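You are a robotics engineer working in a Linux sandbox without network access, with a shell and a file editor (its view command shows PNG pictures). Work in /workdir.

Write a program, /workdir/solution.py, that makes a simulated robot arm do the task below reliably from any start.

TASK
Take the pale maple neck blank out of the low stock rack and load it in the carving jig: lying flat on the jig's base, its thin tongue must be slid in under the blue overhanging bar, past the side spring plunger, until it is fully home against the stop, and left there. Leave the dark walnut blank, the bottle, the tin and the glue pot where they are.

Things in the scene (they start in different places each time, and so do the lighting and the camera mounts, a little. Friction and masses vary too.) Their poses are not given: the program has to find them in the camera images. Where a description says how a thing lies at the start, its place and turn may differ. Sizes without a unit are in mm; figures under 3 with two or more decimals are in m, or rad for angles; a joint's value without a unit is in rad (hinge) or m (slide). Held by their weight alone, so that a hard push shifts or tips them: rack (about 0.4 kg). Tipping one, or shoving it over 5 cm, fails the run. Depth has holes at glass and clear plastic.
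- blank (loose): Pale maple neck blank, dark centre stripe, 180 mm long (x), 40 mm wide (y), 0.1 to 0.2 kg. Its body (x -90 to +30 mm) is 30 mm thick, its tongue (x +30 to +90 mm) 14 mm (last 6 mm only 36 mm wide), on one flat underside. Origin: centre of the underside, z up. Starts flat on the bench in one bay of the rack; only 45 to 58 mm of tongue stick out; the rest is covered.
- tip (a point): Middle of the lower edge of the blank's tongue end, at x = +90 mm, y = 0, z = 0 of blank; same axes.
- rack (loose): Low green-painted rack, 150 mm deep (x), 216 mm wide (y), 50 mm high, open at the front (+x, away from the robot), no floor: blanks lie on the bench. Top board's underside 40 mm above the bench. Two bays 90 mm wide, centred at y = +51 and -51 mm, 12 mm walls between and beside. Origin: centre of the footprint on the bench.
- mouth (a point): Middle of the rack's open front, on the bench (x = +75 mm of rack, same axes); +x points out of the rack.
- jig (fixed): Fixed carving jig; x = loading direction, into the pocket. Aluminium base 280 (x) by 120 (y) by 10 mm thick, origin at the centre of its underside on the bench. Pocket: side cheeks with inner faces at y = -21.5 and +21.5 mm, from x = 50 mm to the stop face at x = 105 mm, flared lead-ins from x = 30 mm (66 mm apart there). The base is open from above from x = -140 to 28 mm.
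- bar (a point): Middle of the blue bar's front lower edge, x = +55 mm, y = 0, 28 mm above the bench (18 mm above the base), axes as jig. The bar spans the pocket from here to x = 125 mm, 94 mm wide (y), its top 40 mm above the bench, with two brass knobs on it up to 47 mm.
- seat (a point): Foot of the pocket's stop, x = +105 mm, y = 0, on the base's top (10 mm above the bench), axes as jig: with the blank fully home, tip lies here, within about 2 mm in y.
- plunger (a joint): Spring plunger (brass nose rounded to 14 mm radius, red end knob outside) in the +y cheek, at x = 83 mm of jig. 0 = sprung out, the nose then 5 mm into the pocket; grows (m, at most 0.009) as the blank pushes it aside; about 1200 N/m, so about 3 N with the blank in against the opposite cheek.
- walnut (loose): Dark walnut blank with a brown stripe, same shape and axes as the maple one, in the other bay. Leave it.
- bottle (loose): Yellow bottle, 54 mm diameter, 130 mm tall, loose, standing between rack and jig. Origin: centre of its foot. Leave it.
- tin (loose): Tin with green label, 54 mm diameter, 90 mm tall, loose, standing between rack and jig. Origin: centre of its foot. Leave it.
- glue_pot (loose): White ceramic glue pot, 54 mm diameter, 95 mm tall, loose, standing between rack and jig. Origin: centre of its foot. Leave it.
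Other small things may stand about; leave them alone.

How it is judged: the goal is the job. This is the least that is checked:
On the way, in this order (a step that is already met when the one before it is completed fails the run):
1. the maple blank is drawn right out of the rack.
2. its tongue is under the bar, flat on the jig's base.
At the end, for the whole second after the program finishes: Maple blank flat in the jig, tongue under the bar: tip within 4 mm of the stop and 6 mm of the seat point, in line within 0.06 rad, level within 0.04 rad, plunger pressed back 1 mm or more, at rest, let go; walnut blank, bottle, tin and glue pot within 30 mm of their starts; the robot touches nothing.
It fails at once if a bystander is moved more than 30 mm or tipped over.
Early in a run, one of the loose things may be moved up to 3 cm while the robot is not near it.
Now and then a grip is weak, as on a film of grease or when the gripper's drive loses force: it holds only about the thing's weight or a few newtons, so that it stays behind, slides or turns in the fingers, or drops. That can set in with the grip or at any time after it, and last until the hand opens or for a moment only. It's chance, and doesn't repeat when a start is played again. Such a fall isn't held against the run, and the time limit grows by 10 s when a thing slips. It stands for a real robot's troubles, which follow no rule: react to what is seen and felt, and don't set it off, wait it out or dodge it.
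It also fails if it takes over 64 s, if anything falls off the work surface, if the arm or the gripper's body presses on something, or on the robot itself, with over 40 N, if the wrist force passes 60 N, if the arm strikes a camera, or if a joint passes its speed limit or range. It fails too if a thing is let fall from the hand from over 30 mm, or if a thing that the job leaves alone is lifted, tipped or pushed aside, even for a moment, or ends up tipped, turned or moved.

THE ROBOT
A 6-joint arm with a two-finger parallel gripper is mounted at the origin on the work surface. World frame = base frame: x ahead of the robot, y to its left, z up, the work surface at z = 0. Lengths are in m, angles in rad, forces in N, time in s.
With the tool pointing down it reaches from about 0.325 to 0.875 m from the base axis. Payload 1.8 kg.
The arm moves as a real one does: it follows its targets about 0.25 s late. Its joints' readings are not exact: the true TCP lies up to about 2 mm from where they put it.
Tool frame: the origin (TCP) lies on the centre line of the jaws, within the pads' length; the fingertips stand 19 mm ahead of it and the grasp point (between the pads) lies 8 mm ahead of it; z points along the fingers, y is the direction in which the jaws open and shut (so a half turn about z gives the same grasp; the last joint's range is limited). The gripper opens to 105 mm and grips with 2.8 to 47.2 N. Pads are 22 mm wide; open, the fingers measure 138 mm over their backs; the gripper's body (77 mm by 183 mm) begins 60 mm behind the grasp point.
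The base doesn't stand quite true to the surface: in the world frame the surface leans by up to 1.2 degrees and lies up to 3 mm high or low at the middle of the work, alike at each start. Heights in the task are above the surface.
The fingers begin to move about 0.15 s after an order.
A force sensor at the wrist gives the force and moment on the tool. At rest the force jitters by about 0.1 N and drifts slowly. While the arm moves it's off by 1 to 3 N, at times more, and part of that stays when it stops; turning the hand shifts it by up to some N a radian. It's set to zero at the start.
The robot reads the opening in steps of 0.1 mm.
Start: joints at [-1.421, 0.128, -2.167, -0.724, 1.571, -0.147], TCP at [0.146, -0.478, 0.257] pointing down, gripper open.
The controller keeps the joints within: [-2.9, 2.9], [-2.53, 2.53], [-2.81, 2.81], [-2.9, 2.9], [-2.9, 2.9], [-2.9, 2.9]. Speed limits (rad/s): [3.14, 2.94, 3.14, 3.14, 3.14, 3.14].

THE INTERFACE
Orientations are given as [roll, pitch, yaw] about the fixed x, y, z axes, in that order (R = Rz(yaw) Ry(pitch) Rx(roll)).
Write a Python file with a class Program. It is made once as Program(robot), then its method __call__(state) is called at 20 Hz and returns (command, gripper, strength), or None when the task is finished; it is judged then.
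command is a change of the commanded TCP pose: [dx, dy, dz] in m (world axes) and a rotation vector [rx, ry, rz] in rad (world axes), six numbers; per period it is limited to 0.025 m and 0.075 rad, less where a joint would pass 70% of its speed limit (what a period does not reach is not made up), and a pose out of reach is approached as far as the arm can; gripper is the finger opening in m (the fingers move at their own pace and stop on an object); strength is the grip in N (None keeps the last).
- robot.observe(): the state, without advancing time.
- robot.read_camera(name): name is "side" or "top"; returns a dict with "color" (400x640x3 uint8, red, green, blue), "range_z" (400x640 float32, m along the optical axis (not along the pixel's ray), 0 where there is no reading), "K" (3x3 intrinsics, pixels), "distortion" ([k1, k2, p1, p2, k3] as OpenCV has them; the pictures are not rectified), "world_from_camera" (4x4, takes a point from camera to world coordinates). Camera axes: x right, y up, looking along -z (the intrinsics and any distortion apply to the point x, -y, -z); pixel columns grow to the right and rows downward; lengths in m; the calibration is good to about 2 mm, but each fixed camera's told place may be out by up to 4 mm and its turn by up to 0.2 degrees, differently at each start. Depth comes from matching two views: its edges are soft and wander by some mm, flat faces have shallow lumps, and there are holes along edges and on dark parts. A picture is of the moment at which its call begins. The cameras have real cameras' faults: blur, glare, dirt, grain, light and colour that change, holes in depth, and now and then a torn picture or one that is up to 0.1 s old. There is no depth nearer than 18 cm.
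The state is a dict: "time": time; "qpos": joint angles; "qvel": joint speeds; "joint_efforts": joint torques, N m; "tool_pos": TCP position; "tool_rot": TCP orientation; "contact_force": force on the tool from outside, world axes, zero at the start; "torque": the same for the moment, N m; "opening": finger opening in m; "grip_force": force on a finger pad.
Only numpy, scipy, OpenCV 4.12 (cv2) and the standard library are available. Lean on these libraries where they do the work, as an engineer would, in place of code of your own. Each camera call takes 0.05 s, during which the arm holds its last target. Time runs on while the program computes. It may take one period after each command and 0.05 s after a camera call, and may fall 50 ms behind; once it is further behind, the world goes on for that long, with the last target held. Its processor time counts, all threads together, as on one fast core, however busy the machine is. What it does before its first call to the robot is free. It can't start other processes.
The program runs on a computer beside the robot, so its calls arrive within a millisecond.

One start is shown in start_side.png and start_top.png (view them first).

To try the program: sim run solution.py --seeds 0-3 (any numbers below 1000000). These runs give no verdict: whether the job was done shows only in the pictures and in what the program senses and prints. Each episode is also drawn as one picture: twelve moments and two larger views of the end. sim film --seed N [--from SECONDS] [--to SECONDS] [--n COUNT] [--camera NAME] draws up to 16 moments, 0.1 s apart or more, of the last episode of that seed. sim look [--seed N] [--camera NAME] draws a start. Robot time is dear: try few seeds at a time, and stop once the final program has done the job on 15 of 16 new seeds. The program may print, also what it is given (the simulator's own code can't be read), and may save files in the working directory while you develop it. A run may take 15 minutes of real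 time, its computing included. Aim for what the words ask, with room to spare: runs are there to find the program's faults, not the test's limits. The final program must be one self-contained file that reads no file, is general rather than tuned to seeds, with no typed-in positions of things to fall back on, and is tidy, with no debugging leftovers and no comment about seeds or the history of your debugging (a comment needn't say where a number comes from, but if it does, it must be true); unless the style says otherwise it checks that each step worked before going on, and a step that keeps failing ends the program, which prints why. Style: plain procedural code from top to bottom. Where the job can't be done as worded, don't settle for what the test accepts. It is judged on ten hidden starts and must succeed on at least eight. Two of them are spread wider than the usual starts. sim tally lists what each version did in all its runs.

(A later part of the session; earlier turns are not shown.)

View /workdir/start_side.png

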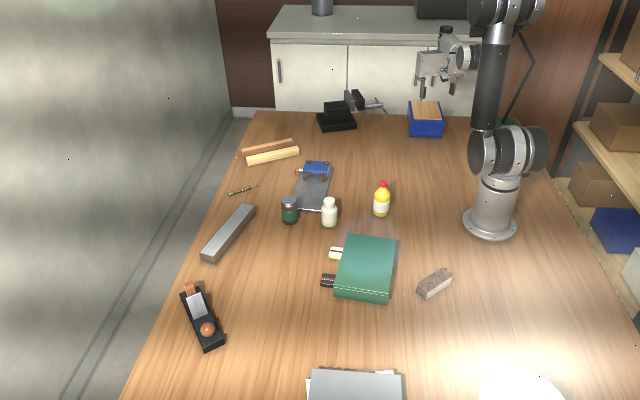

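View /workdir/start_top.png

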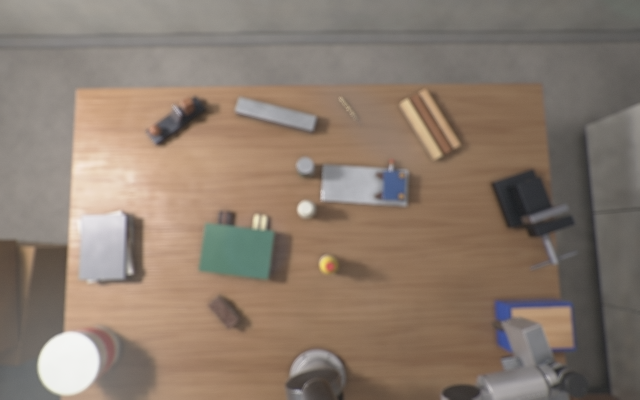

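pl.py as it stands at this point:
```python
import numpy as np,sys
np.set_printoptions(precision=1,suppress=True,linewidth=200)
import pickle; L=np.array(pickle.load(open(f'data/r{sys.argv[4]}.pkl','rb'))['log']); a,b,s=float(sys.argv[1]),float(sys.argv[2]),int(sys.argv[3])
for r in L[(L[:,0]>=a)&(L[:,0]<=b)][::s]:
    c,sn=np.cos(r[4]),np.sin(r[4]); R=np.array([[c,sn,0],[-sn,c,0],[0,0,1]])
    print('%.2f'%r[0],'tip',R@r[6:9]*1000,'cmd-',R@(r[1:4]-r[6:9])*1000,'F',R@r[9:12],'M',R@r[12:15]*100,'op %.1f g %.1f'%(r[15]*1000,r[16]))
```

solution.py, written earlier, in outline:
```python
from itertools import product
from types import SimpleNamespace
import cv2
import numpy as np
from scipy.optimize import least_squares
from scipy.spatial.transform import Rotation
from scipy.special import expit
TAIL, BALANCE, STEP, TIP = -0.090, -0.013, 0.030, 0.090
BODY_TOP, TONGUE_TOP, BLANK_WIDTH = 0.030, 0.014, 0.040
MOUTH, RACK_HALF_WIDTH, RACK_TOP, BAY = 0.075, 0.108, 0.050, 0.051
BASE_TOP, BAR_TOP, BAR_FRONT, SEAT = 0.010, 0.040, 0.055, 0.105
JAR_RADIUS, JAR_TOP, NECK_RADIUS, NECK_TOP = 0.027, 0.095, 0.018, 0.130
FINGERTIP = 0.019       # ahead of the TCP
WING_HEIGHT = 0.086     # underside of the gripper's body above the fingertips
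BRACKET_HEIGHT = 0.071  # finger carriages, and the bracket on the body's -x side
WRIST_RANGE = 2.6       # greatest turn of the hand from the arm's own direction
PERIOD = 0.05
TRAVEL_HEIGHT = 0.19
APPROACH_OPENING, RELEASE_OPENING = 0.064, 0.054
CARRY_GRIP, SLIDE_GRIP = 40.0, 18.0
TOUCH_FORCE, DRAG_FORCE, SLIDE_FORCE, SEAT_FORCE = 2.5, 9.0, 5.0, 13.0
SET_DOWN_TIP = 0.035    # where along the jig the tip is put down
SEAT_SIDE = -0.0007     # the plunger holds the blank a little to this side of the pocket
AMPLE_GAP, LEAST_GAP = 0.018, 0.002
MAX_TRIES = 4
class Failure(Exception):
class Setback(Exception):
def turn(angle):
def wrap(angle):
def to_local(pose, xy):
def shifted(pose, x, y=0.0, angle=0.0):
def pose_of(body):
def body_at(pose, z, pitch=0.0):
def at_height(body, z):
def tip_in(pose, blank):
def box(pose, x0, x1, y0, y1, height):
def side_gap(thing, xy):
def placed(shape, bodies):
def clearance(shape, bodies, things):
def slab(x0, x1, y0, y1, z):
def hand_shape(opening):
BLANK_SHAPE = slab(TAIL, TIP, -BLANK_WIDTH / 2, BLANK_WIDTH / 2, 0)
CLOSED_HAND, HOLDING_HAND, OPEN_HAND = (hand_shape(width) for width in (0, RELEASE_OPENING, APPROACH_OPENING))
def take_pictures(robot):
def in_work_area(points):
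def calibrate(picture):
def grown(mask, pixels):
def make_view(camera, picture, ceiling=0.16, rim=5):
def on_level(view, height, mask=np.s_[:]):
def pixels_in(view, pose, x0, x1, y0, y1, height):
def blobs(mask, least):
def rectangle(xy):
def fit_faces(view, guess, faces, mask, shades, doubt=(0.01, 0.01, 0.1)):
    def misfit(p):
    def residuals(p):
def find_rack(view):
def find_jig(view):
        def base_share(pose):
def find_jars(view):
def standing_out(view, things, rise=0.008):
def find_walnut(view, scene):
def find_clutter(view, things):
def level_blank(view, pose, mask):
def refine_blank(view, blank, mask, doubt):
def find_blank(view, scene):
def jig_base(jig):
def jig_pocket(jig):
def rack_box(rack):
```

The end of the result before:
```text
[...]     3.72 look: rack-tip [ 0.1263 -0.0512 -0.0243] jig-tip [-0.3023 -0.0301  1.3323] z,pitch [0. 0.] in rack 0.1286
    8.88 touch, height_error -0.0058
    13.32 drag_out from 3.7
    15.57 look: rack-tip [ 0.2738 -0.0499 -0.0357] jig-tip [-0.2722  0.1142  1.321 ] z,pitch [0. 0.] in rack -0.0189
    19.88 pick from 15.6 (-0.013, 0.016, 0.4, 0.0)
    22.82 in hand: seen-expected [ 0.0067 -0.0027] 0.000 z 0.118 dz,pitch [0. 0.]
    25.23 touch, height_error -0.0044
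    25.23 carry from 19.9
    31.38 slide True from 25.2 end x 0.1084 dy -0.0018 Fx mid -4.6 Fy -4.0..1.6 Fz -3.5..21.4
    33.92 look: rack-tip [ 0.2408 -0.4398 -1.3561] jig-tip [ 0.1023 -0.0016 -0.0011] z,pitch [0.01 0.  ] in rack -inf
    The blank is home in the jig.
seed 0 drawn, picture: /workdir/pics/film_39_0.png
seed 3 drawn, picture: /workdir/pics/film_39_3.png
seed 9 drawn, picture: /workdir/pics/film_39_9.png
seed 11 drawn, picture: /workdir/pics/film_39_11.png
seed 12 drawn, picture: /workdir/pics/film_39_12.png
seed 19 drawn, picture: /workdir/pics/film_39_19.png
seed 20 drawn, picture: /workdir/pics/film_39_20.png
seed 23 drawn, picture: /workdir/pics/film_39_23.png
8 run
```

```bash
cd /workdir; python3 pl.py 17.6 19 1 0; echo; python3 pl.py 8.5 12.5 3 0; echo;  python3 pl.py 25 27.8 2 9; echo; python3 pl.py 20 28 6 12; sim film --seed 0 --from 17.5 --to 19 --n 4 --camera side
cat > v7.py <<'E'
import pickle,sys,numpy as np,cv2
from solution import *
np.set_printoptions(precision=4,suppress=True,linewidth=200)
rows=[]
for a in sys.argv[1:]:
    s,k=a.split(':'); k=int(k)
    D=pickle.load(open(f'data/r{s}.pkl','rb')); cam=calibrate(D['pics'][0][1]); sc=survey(make_view(cam,D['pics'][0][1]))
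    v=make_view(cam,D['pics'][k][1]); update(sc,v)
    m=standing_out(v,obstacles(sc)+[jig_base(sc.jig)])
    h=cv2.applyColorMap(np.clip((v.height+.01)/.07*255,0,255).astype(np.uint8),cv2.COLORMAP_TURBO); h[~v.valid]=0
    c=D['pics'][k][1]['color'][cam.crop][...,::-1].copy(); e=m&~(cv2.erode(m.astype(np.uint8),None)>0); h[e]=255
    try: print(a,find_blank(v,sc))
    except Setback as e: print(a,e)
    rows.append(cv2.resize(np.hstack([c,h]),(1800,540),interpolation=cv2.INTER_NEAREST))
cv2.imwrite('pics/a.png',np.vstack(rows))
E
python3 v7.py 20:1 12:1 12:3
```

View /workdir/pics/a.png

```text
17.60 tip [508.6 203.2  12. ] cmd- [-1.8  1.6 -3. ] F [-4.1 -2.6  1.4] M [ -6.7 -11.5   6.1] op 64.0 g 0.0
17.65 tip [508.6 203.2  11.8] cmd- [-1.7  1.6 -2.8] F [-4.1 -2.5  1.5] M [ -6.8 -11.3   6.1] op 64.0 g 0.0
17.70 tip [508.5 203.2  11.5] cmd- [-1.6  1.6 -2.5] F [-4.3 -2.6  1.7] M [ -6.2 -11.3   6.6] op 64.0 g 0.0
17.75 tip [508.3 203.1  11.2] cmd- [-1.4  1.7 -2.2] F [-4.2 -2.5  1.7] M [ -6.1 -11.2   6.1] op 64.0 g 0.0
17.80 tip [508.2 203.1  10.9] cmd- [-1.3  1.7 -1.9] F [-4.1 -2.4  1.9] M [ -6.4 -10.9   5.8] op 64.0 g 0.0
17.85 tip [508.  203.   10.6] cmd- [-1.2  1.7 -1.6] F [-4.1 -2.2  1.6] M [ -5.4 -11.    6.4] op 59.9 g 0.0
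17.90 tip [507.9 203.   10.4] cmd- [-1.   1.7 -1.4] F [-4.1 -2.2  1.7] M [ -5.8 -10.5   6.2] op 52.2 g 0.0
17.95 tip [507.8 203.   10.2] cmd- [-0.9  1.8 -1.2] F [-4.1 -2.2  1.9] M [ -4.9 -11.6   6.7] op 43.3 g 0.0
18.00 tip [507.8 203.   10.2] cmd- [-0.9  1.7 -1.2] F [-4.9 -2.6  4.3] M [-1.7 20.7  8.2] op 39.8 g 40.0
18.05 tip [507.9 203.   10.2] cmd- [-1.   1.7 -1.2] F [-4.7 -2.8  4.2] M [-4.8 18.9  8.9] op 39.8 g 40.0
18.10 tip [507.9 203.   10.2] cmd- [-1.   1.7 -1.2] F [-4.7 -2.8  4.1] M [-3.1 18.8  8.4] op 39.8 g 40.0
18.15 tip [507.9 203.1  10.2] cmd- [-1.   1.7 -1.2] F [-4.7 -2.7  4.2] M [-2.7 19.3  8.4] op 39.8 g 40.0
18.20 tip [507.9 203.1  10.2] cmd- [-0.   1.7 -1.2] F [-4.8 -2.7  4.2] M [-3.1 18.7  8.2] op 39.8 g 40.0
18.25 tip [507.9 203.1  10.2] cmd- [ 2.3  1.6 -1.2] F [-4.  -3.3  3.3] M [-13.6  -1.6  12.3] op 39.8 g 40.0
18.30 tip [507.8 203.1  10.2] cmd- [ 5.4  1.5 -1.2] F [-3.9 -3.4  3.8] M [-16.7   3.9  12.4] op 39.8 g 40.0
18.35 tip [507.9 203.1  10.2] cmd- [ 8.4  1.3 -1.2] F [-7.5 -4.3 17.7] M [-27.5 161.3  18.9] op 39.8 g 40.0
18.40 tip [508.  203.2  10.1] cmd- [ 8.3  1.3 -1.1] F [-11.4  -5.3  31.6] M [-43.7 320.2  26.4] op 39.8 g 40.0
18.45 tip [509.1 203.5  10.1] cmd- [ 1.1  1.1 -1.1] F [-8.1 -3.2 15.8] M [-25.  156.8  12.2] op 39.8 g 40.0
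18.50 tip [510.9 203.9  10.1] cmd- [-4.   0.9 -1.1] F [-8.  -3.5 18.2] M [-35.4 191.5  11.8] op 39.8 g 40.0
18.55 tip [511.8 204.1  10.1] cmd- [-4.9  0.7 -1.1] F [-9.9 -3.7 29.3] M [-51.3 309.9  15.9] op 39.8 g 40.0
18.60 tip [511.9 204.1  10.1] cmd- [-5.   0.7 -1.1] F [-9.4 -3.6 29.3] M [-48.3 296.2  14.6] op 39.8 g 40.0
18.65 tip [511.9 204.1  10.1] cmd- [0. 0. 0.] F [-9.2 -3.6 29. ] M [-48.2 295.3  13.9] op 39.8 g 40.0
18.70 tip [511.9 204.1  10.1] cmd- [0. 0. 0.] F [-9.2 -3.6 29.1] M [-48.4 295.4  14.5] op 39.8 g 40.0
18.75 tip [511.8 204.1  10.1] cmd- [0.1 0.  0.1] F [-9.2 -3.6 29.1] M [-48.2 295.4  15. ] op 39.8 g 40.0
18.80 tip [511.9 204.1  10.1] cmd- [0. 0. 0.] F [-9.2 -3.7 28.9] M [-49.  294.7  14.2] op 39.8 g 40.0
18.85 tip [511.2 204.    9.5] cmd- [0.7 0.1 0.6] F [-5.1 -2.   0.3] M [-5.  -8.7  5.6] op 43.9 g 0.0
18.90 tip [511.1 203.9   9.4] cmd- [0.8 0.2 0.7] F [-4.7 -2.4  0.5] M [-5.3 -9.3  6.3] op 50.2 g 0.0
18.95 tip [510.8 203.8   9.4] cmd- [1.  0.3 0.7] F [-3.7 -2.1  1.8] M [ -5.2 -12.1   5.6] op 52.7 g 0.0
19.00 tip [510.2 203.7   9.2] cmd- [1.7 0.4 0.9] F [-3.8 -2.9  2. ] M [ -5.7 -11.1   5.4] op 53.5 g 0.0

8.51 tip [184.4 472.6  12.8] cmd- [-0.4  0.2 -3.3] F [-1.2 -0.9  0.2] M [-3.6  3.4  0.5] op 0.5 g 0.0
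8.66 tip [184.7 473.1  14. ] cmd- [-0.7 -0.3 -1. ] F [-1.5 -2.9  6.7] M [-33.   25.9   3.2] op 0.5 g 3.4
8.81 tip [185.  473.7  14. ] cmd- [-1.  -0.9 -1. ] F [-2.3 -3.3 10.6] M [-50.   35.1   2.4] op 0.5 g 5.2
8.96 tip [185.  473.7  14. ] cmd- [-0.4 -0.3 -0.9] F [-2.3 -3.2 10.6] M [-50.9  35.9   2.7] op 0.5 g 5.3
9.11 tip [185.  473.8  14. ] cmd- [ 1.3  1.2 -0.9] F [-2.6 -3.8  9.3] M [-52.1  34.9   2. ] op 0.5 g 4.6
9.26 tip [185.9 475.2  14.2] cmd- [ 3.2  2.3 -1.4] F [-0.9 -1.2  0.2] M [-3.9  3.3  0.7] op 0.5 g 0.0
9.41 tip [187.1 477.3  14. ] cmd- [ 5.7  3.6 -1.4] F [-1.9 -2.7  5.9] M [-32.   22.5   1.8] op 0.5 g 2.7
9.56 tip [188.9 480.5  14. ] cmd- [ 8.4  4.6 -1.7] F [-1.4 -1.9  2.9] M [-21.9  16.5   1.5] op 0.5 g 1.5
9.71 tip [192.5 484.3  14.4] cmd- [10.   5.5 -2.4] F [-1.1 -1.4 -0.3] M [-5.   4.4  0.3] op 0.5 g 0.0
9.86 tip [198.7 488.1  14. ] cmd- [ 9.4  7.1 -2.4] F [-2.6 -3.6  3.5] M [-44.7  42.1   2.8] op 0.5 g 1.9
10.01 tip [205.3 493.2  14. ] cmd- [ 9.1  7.6 -2.6] F [-3.2 -2.9  7.9] M [-39.4  38.3   1. ] op 0.5 g 4.2
10.16 tip [211.4 498.8  14. ] cmd- [ 9.6  8.1 -2.6] F [-3.4 -2.8  9. ] M [-43.5  40.8   0.7] op 0.5 g 4.7
10.31 tip [217.8 504.7  14. ] cmd- [10.   8.5 -2.6] F [-2.4 -3.3  9.7] M [-45.3  40.8   1.3] op 0.5 g 4.8
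10.46 tip [224.4 510.9  14. ] cmd- [10.4  8.8 -2.5] F [-2.8 -2.7  9.2] M [-44.2  41.3   0.9] op 0.5 g 4.8
10.61 tip [231.2 517.2  14. ] cmd- [10.5  8.9 -2.6] F [-2.1 -3.1  9.3] M [-43.1  39.9   0.7] op 0.5 g 4.6
10.76 tip [238.1 523.5  14. ] cmd- [10.4  8.9 -2.6] F [-2.5 -3.6  9.7] M [-41.2  39.    0.8] op 0.5 g 4.5
10.91 tip [245.1 529.8  14. ] cmd- [10.2  8.7 -2.6] F [-1.9 -2.5  8.7] M [-39.8  38.2   0.9] op 0.5 g 4.4
11.06 tip [251.8 536.1  14. ] cmd- [ 9.8  8.3 -2.6] F [-2.5 -2.4  8.7] M [-38.8  37.5   0.7] op 0.5 g 4.3
11.21 tip [258.3 542.1  14. ] cmd- [ 9.2  7.8 -2.6] F [-3.3 -2.7  8. ] M [-38.4  37.5   0.5] op 0.5 g 4.2
11.36 tip [264.5 547.8  14. ] cmd- [ 8.4  7.  -2.7] F [-2.4 -3.1  8.6] M [-39.7  37.4   0.6] op 0.5 g 4.2
11.51 tip [270.3 553.   14. ] cmd- [ 7.4  6.2 -2.7] F [-2.5 -2.7  7.9] M [-38.7  37.3   0.6] op 0.5 g 4.3
11.66 tip [275.3 557.8  14. ] cmd- [ 6.3  5.1 -2.8] F [-2.2 -2.9  9.1] M [-38.6  38.    0.8] op 0.5 g 4.3
11.81 tip [279.8 561.8  14. ] cmd- [ 4.9  3.8 -2.8] F [-2.5 -3.   8.8] M [-39.2  37.2   0.9] op 0.5 g 4.3
11.96 tip [283.4 565.1  14. ] cmd- [ 3.4  2.5 -2.7] F [-2.1 -2.4  8.5] M [-39.7  37.7   0.6] op 0.5 g 4.3
12.11 tip [286.1 567.6  14. ] cmd- [ 1.7  0.9 -2.8] F [-2.4 -2.7  8.7] M [-39.7  38.2   1.1] op 0.5 g 4.3
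12.26 tip [287.8 569.2  14. ] cmd- [ 0.1 -0.6 -2.8] F [-2.9 -2.6  8.8] M [-40.6  38.6   0.8] op 0.5 g 4.4
12.41 tip [288.4 569.8  14. ] cmd- [-0.6 -1.2 -2.8] F [-2.9 -2.9  8.8] M [-40.9  39.1   1.6] op 0.5 g 4.4

25.01 tip [ 36.7 572.8  21.4] cmd- [-0.5  0.5 -2.9] F [ 1.1 -0.5 -1.4] M [ 0.1 -1.1 -0.9] op 40.0 g 17.9
25.11 tip [ 36.6 572.6  20.4] cmd- [-0.5  0.6 -2.9] F [ 1.  -0.9 -0.9] M [-1.1 -0.7 -0.8] op 40.0 g 17.9
25.21 tip [ 36.8 573.3  19. ] cmd- [-0.  -0.  -0.9] F [ 0.2 -2.7  9.7] M [-68.3  17.4  -0. ] op 40.0 g 17.9
25.31 tip [ 36.8 573.7  19.1] cmd- [ 1.  -0.5 -0.8] F [ 0.7 -3.3 12.7] M [-83.8  22.   -0.6] op 40.0 g 17.9
25.41 tip [ 36.8 573.7  19. ] cmd- [ 2.1 -0.5 -0.5] F [ 0.2 -3.4 12.5] M [-84.   26.9   0.1] op 40.0 g 17.9
25.51 tip [ 37.5 573.7  19.1] cmd- [ 2.5 -0.5 -0.3] F [-1.1 -0.3 10.4] M [-19.3  50.7  -3. ] op 40.0 g 17.9
25.61 tip [ 38.6 573.6  19. ] cmd- [ 2.5 -0.4 -0.1] F [-1.  -0.2 10.1] M [-18.4  48.5  -2.7] op 40.0 g 17.9
25.71 tip [ 39.6 573.5  19. ] cmd- [ 2.6 -0.3  0.1] F [-1.   0.1  9.4] M [-17.8  47.6  -2.6] op 40.0 g 17.9
25.81 tip [ 40.7 573.4  19.1] cmd- [ 2.6 -0.3  0.3] F [-0.9 -0.4  8.9] M [-17.1  46.1  -2.8] op 40.0 g 17.9
25.91 tip [ 41.8 573.3  19.1] cmd- [ 2.6 -0.2  0.4] F [-1.1 -0.3  8.6] M [-17.   43.9  -2.3] op 40.0 g 17.9
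26.01 tip [ 42.9 573.2  19.1] cmd- [ 2.6 -0.1  0.6] F [-1.1 -0.3  8.2] M [-16.8  42.4  -3. ] op 40.0 g 17.9
26.11 tip [ 44.  573.1  19.1] cmd- [2.6 0.  0.7] F [-0.8 -0.2  7.8] M [-15.3  41.3  -2. ] op 40.0 g 17.9
26.21 tip [ 45.1 573.   19. ] cmd- [2.6 0.1 0.8] F [-0.7 -0.2  7.4] M [-14.8  39.6  -2.9] op 40.0 g 17.9
26.31 tip [ 46.2 573.   19.1] cmd- [2.6 0.2 0.9] F [-0.6 -0.1  6.9] M [-14.5  37.9  -1.9] op 40.0 g 17.9
26.41 tip [ 47.3 572.8  19.1] cmd- [2.6 0.3 1. ] F [-0.7 -0.2  6.2] M [-12.4  35.5  -2.3] op 40.0 g 17.9
26.51 tip [ 48.4 572.7  19.1] cmd- [2.6 0.4 1.1] F [-0.5 -0.3  6.4] M [-13.1  33.8  -2.7] op 40.0 g 17.9
26.61 tip [ 49.5 572.6  19.1] cmd- [2.6 0.5 1.2] F [-0.5 -0.2  5.5] M [-12.2  32.2  -2.1] op 40.0 g 17.9
26.71 tip [ 50.6 572.5  19.1] cmd- [2.6 0.6 1.2] F [-0.3 -0.4  4.9] M [-11.3  30.8  -2. ] op 40.0 g 17.9
26.81 tip [ 51.6 572.4  19.1] cmd- [2.7 0.8 1.3] F [-0.4 -0.3  8.4] M [-15.9  44.4  -2.5] op 40.0 g 17.9
26.91 tip [ 52.6 572.3  19. ] cmd- [2.8 0.9 1.5] F [-0.9 -0.2  8.4] M [-15.5  42.3  -2. ] op 40.0 g 17.9
27.01 tip [ 53.7 572.2  19.1] cmd- [2.8 1.  1.6] F [-0.8 -0.2  7.8] M [-14.7  40.4  -1.9] op 40.0 g 17.9
27.11 tip [ 54.7 572.   19. ] cmd- [2.9 1.1 1.8] F [-1.3  0.2 10.9] M [-19.6  53.3  -2.4] op 40.0 g 17.9
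27.21 tip [ 55.6 572.   19. ] cmd- [3.2 1.2 1.9] F [-3.2  1.8  9.2] M [23.9 83.9 13.2] op 40.0 g 18.0
27.31 tip [ 56.1 571.9  19. ] cmd- [3.7 1.3 2.1] F [-4.6  3.4  8.1] M [ 62.6 107.6  28.9] op 40.0 g 18.0
27.41 tip [ 56.6 572.   19. ] cmd- [4.3 1.3 2.2] F [-5.6  4.5  8.5] M [ 73.  129.5  38.8] op 40.0 g 18.0
27.51 tip [ 56.9 572.2  19. ] cmd- [5.1 1.3 2.4] F [-10.4   2.8  11. ] M [ 39.8 209.3  25.5] op 40.0 g 18.0
27.61 tip [ 57.  572.3  19. ] cmd- [-0.1 -0.   0. ] F [-12.6   4.1   9.6] M [ 66.  251.2  27.8] op 40.0 g 18.0
27.71 tip [ 57.1 572.4  19. ] cmd- [-0.2 -0.1  0. ] F [-13.6   4.1   9.6] M [ 68.1 263.9  25.5] op 40.0 g 18.0

20.04 tip [-253.2  689.1  190.2] cmd- [-44.  -41.6   2.6] F [-1.3  0.5  1.9] M [ 8.2 -8.   1.7] op 0.5 g 0.0
20.34 tip [-315.4  631.9  194.5] cmd- [-64.8 -60.7   2.7] F [-0.6 -0.8  1.4] M [ 2.4 -4.3  0.9] op 0.5 g 0.0
20.64 tip [-392.9  561.1  199.5] cmd- [-39.5 -37.9   0.4] F [-0.9  1.   0.6] M [-1.6  0.8  1.1] op 0.5 g 0.0
20.94 tip [-429.7  525.8  201. ] cmd- [-4.  -3.9 -1. ] F [-1.3 -0.9  0.5] M [-0.5  0.3  1.2] op 0.5 g 0.0
21.45 tip [-432.8  522.3  200.8] cmd- [-6.5 -7.6 -0.8] F [-0.5 -0.1  0.4] M [ 1.9 -3.4  1. ] op 0.5 g 0.0
21.75 tip [-446.7  504.7  200.6] cmd- [-32.9 -41.5  -0.6] F [ 0.7 -0.1 -0.2] M [ 5.  -6.6  0.3] op 0.5 g 0.0
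22.05 tip [-493.7  446.2  201.4] cmd- [-52.9 -68.7  -1.4] F [-0.8  0.5  0.3] M [ 3.2 -4.4  0.2] op 0.5 g 0.0
22.35 tip [-561.4  356.5  201.8] cmd- [-65.1 -81.1  -1.8] F [ 1.2 -0.6  0.6] M [ 0.4 -8.   1.5] op 0.5 g 0.0
22.65 tip [-641.8  256.1  206.5] cmd- [-63.3 -81.4  -6.5] F [-1.4 -0.5 -0.5] M [-0.1 -4.   1.3] op 0.5 g 0.0
22.95 tip [-717.3  159.   206.4] cmd- [-51.3 -65.5  -6.4] F [-1.7  0.5  0.3] M [-1.5 -1.8  1.2] op 0.5 g 0.0
23.25 tip [-771.6   95.8  205.5] cmd- [-31.4 -46.4  -5.5] F [-2.2 -0.7  0.6] M [-2.1 -1.   0.8] op 0.5 g 0.0
23.55 tip [-795.5   73.2  204.3] cmd- [-10.1 -27.   -4.3] F [-1.  -0.3  0. ] M [-0.2 -2.   0.6] op 0.5 g 0.0
24.07 tip [-795.9  103.7  201.5] cmd- [  7.5 -12.4  -1.8] F [-0.6 -0.2 -0. ] M [ 0.6 -4.1  1.1] op 12.2 g 0.0
24.38 tip [-748.9  223.1  194.9] cmd- [36.9 13.3  4. ] F [-0.5 -1.2  0.7] M [1.6 0.4 0.6] op 62.0 g 0.0
24.68 tip [-617.9  403.1  195.7] cmd- [66.4 14.6  1.9] F [-0.2  0.3  1.4] M [ 1.5 -0.9  0.9] op 64.0 g 0.0
24.98 tip [-391.4  560.9  195.5] cmd- [86.  -1.8  0.5] F [-0.8 -0.7 -1. ] M [ 3.  -0.4  0.2] op 64.0 g 0.0
25.27 tip [-103.1  629.7  194.7] cmd- [ 89.3 -27.1  -0.4] F [-0.4 -0.1 -0.9] M [ 2.6 -0.5 -0.2] op 64.0 g 0.0
25.57 tip [183.4 586.6 193.3] cmd- [ 74.8 -48.4  -0.6] F [2.  0.5 2.8] M [ 3.2 -2.  -0.5] op 64.0 g 0.0
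25.88 tip [405.7 461.2 193.4] cmd- [ 51.9 -52.9  -2.1] F [-0.3 -1.3  0.1] M [ 1.2  1.1 -1.8] op 64.0 g 0.0
26.18 tip [546.5 326.2 193.4] cmd- [ 22.1 -42.7  -3. ] F [2.3 0.1 0.6] M [ 1.6 -0.4 -1.9] op 64.0 g 0.0
26.48 tip [609.8 246.4 192. ] cmd- [ -6.7 -15.7  -2. ] F [ 0.8 -0.8  0.2] M [ 1.2 -1.5 -1.6] op 64.0 g 0.0
picture: /workdir/pics/part_0_0.png
20:1 [0.4747 0.2514 0.0178 0.0236 0.0361]
12:1 the maple blank does not lie on its underside
12:3 the maple blank does not lie on its underside
```

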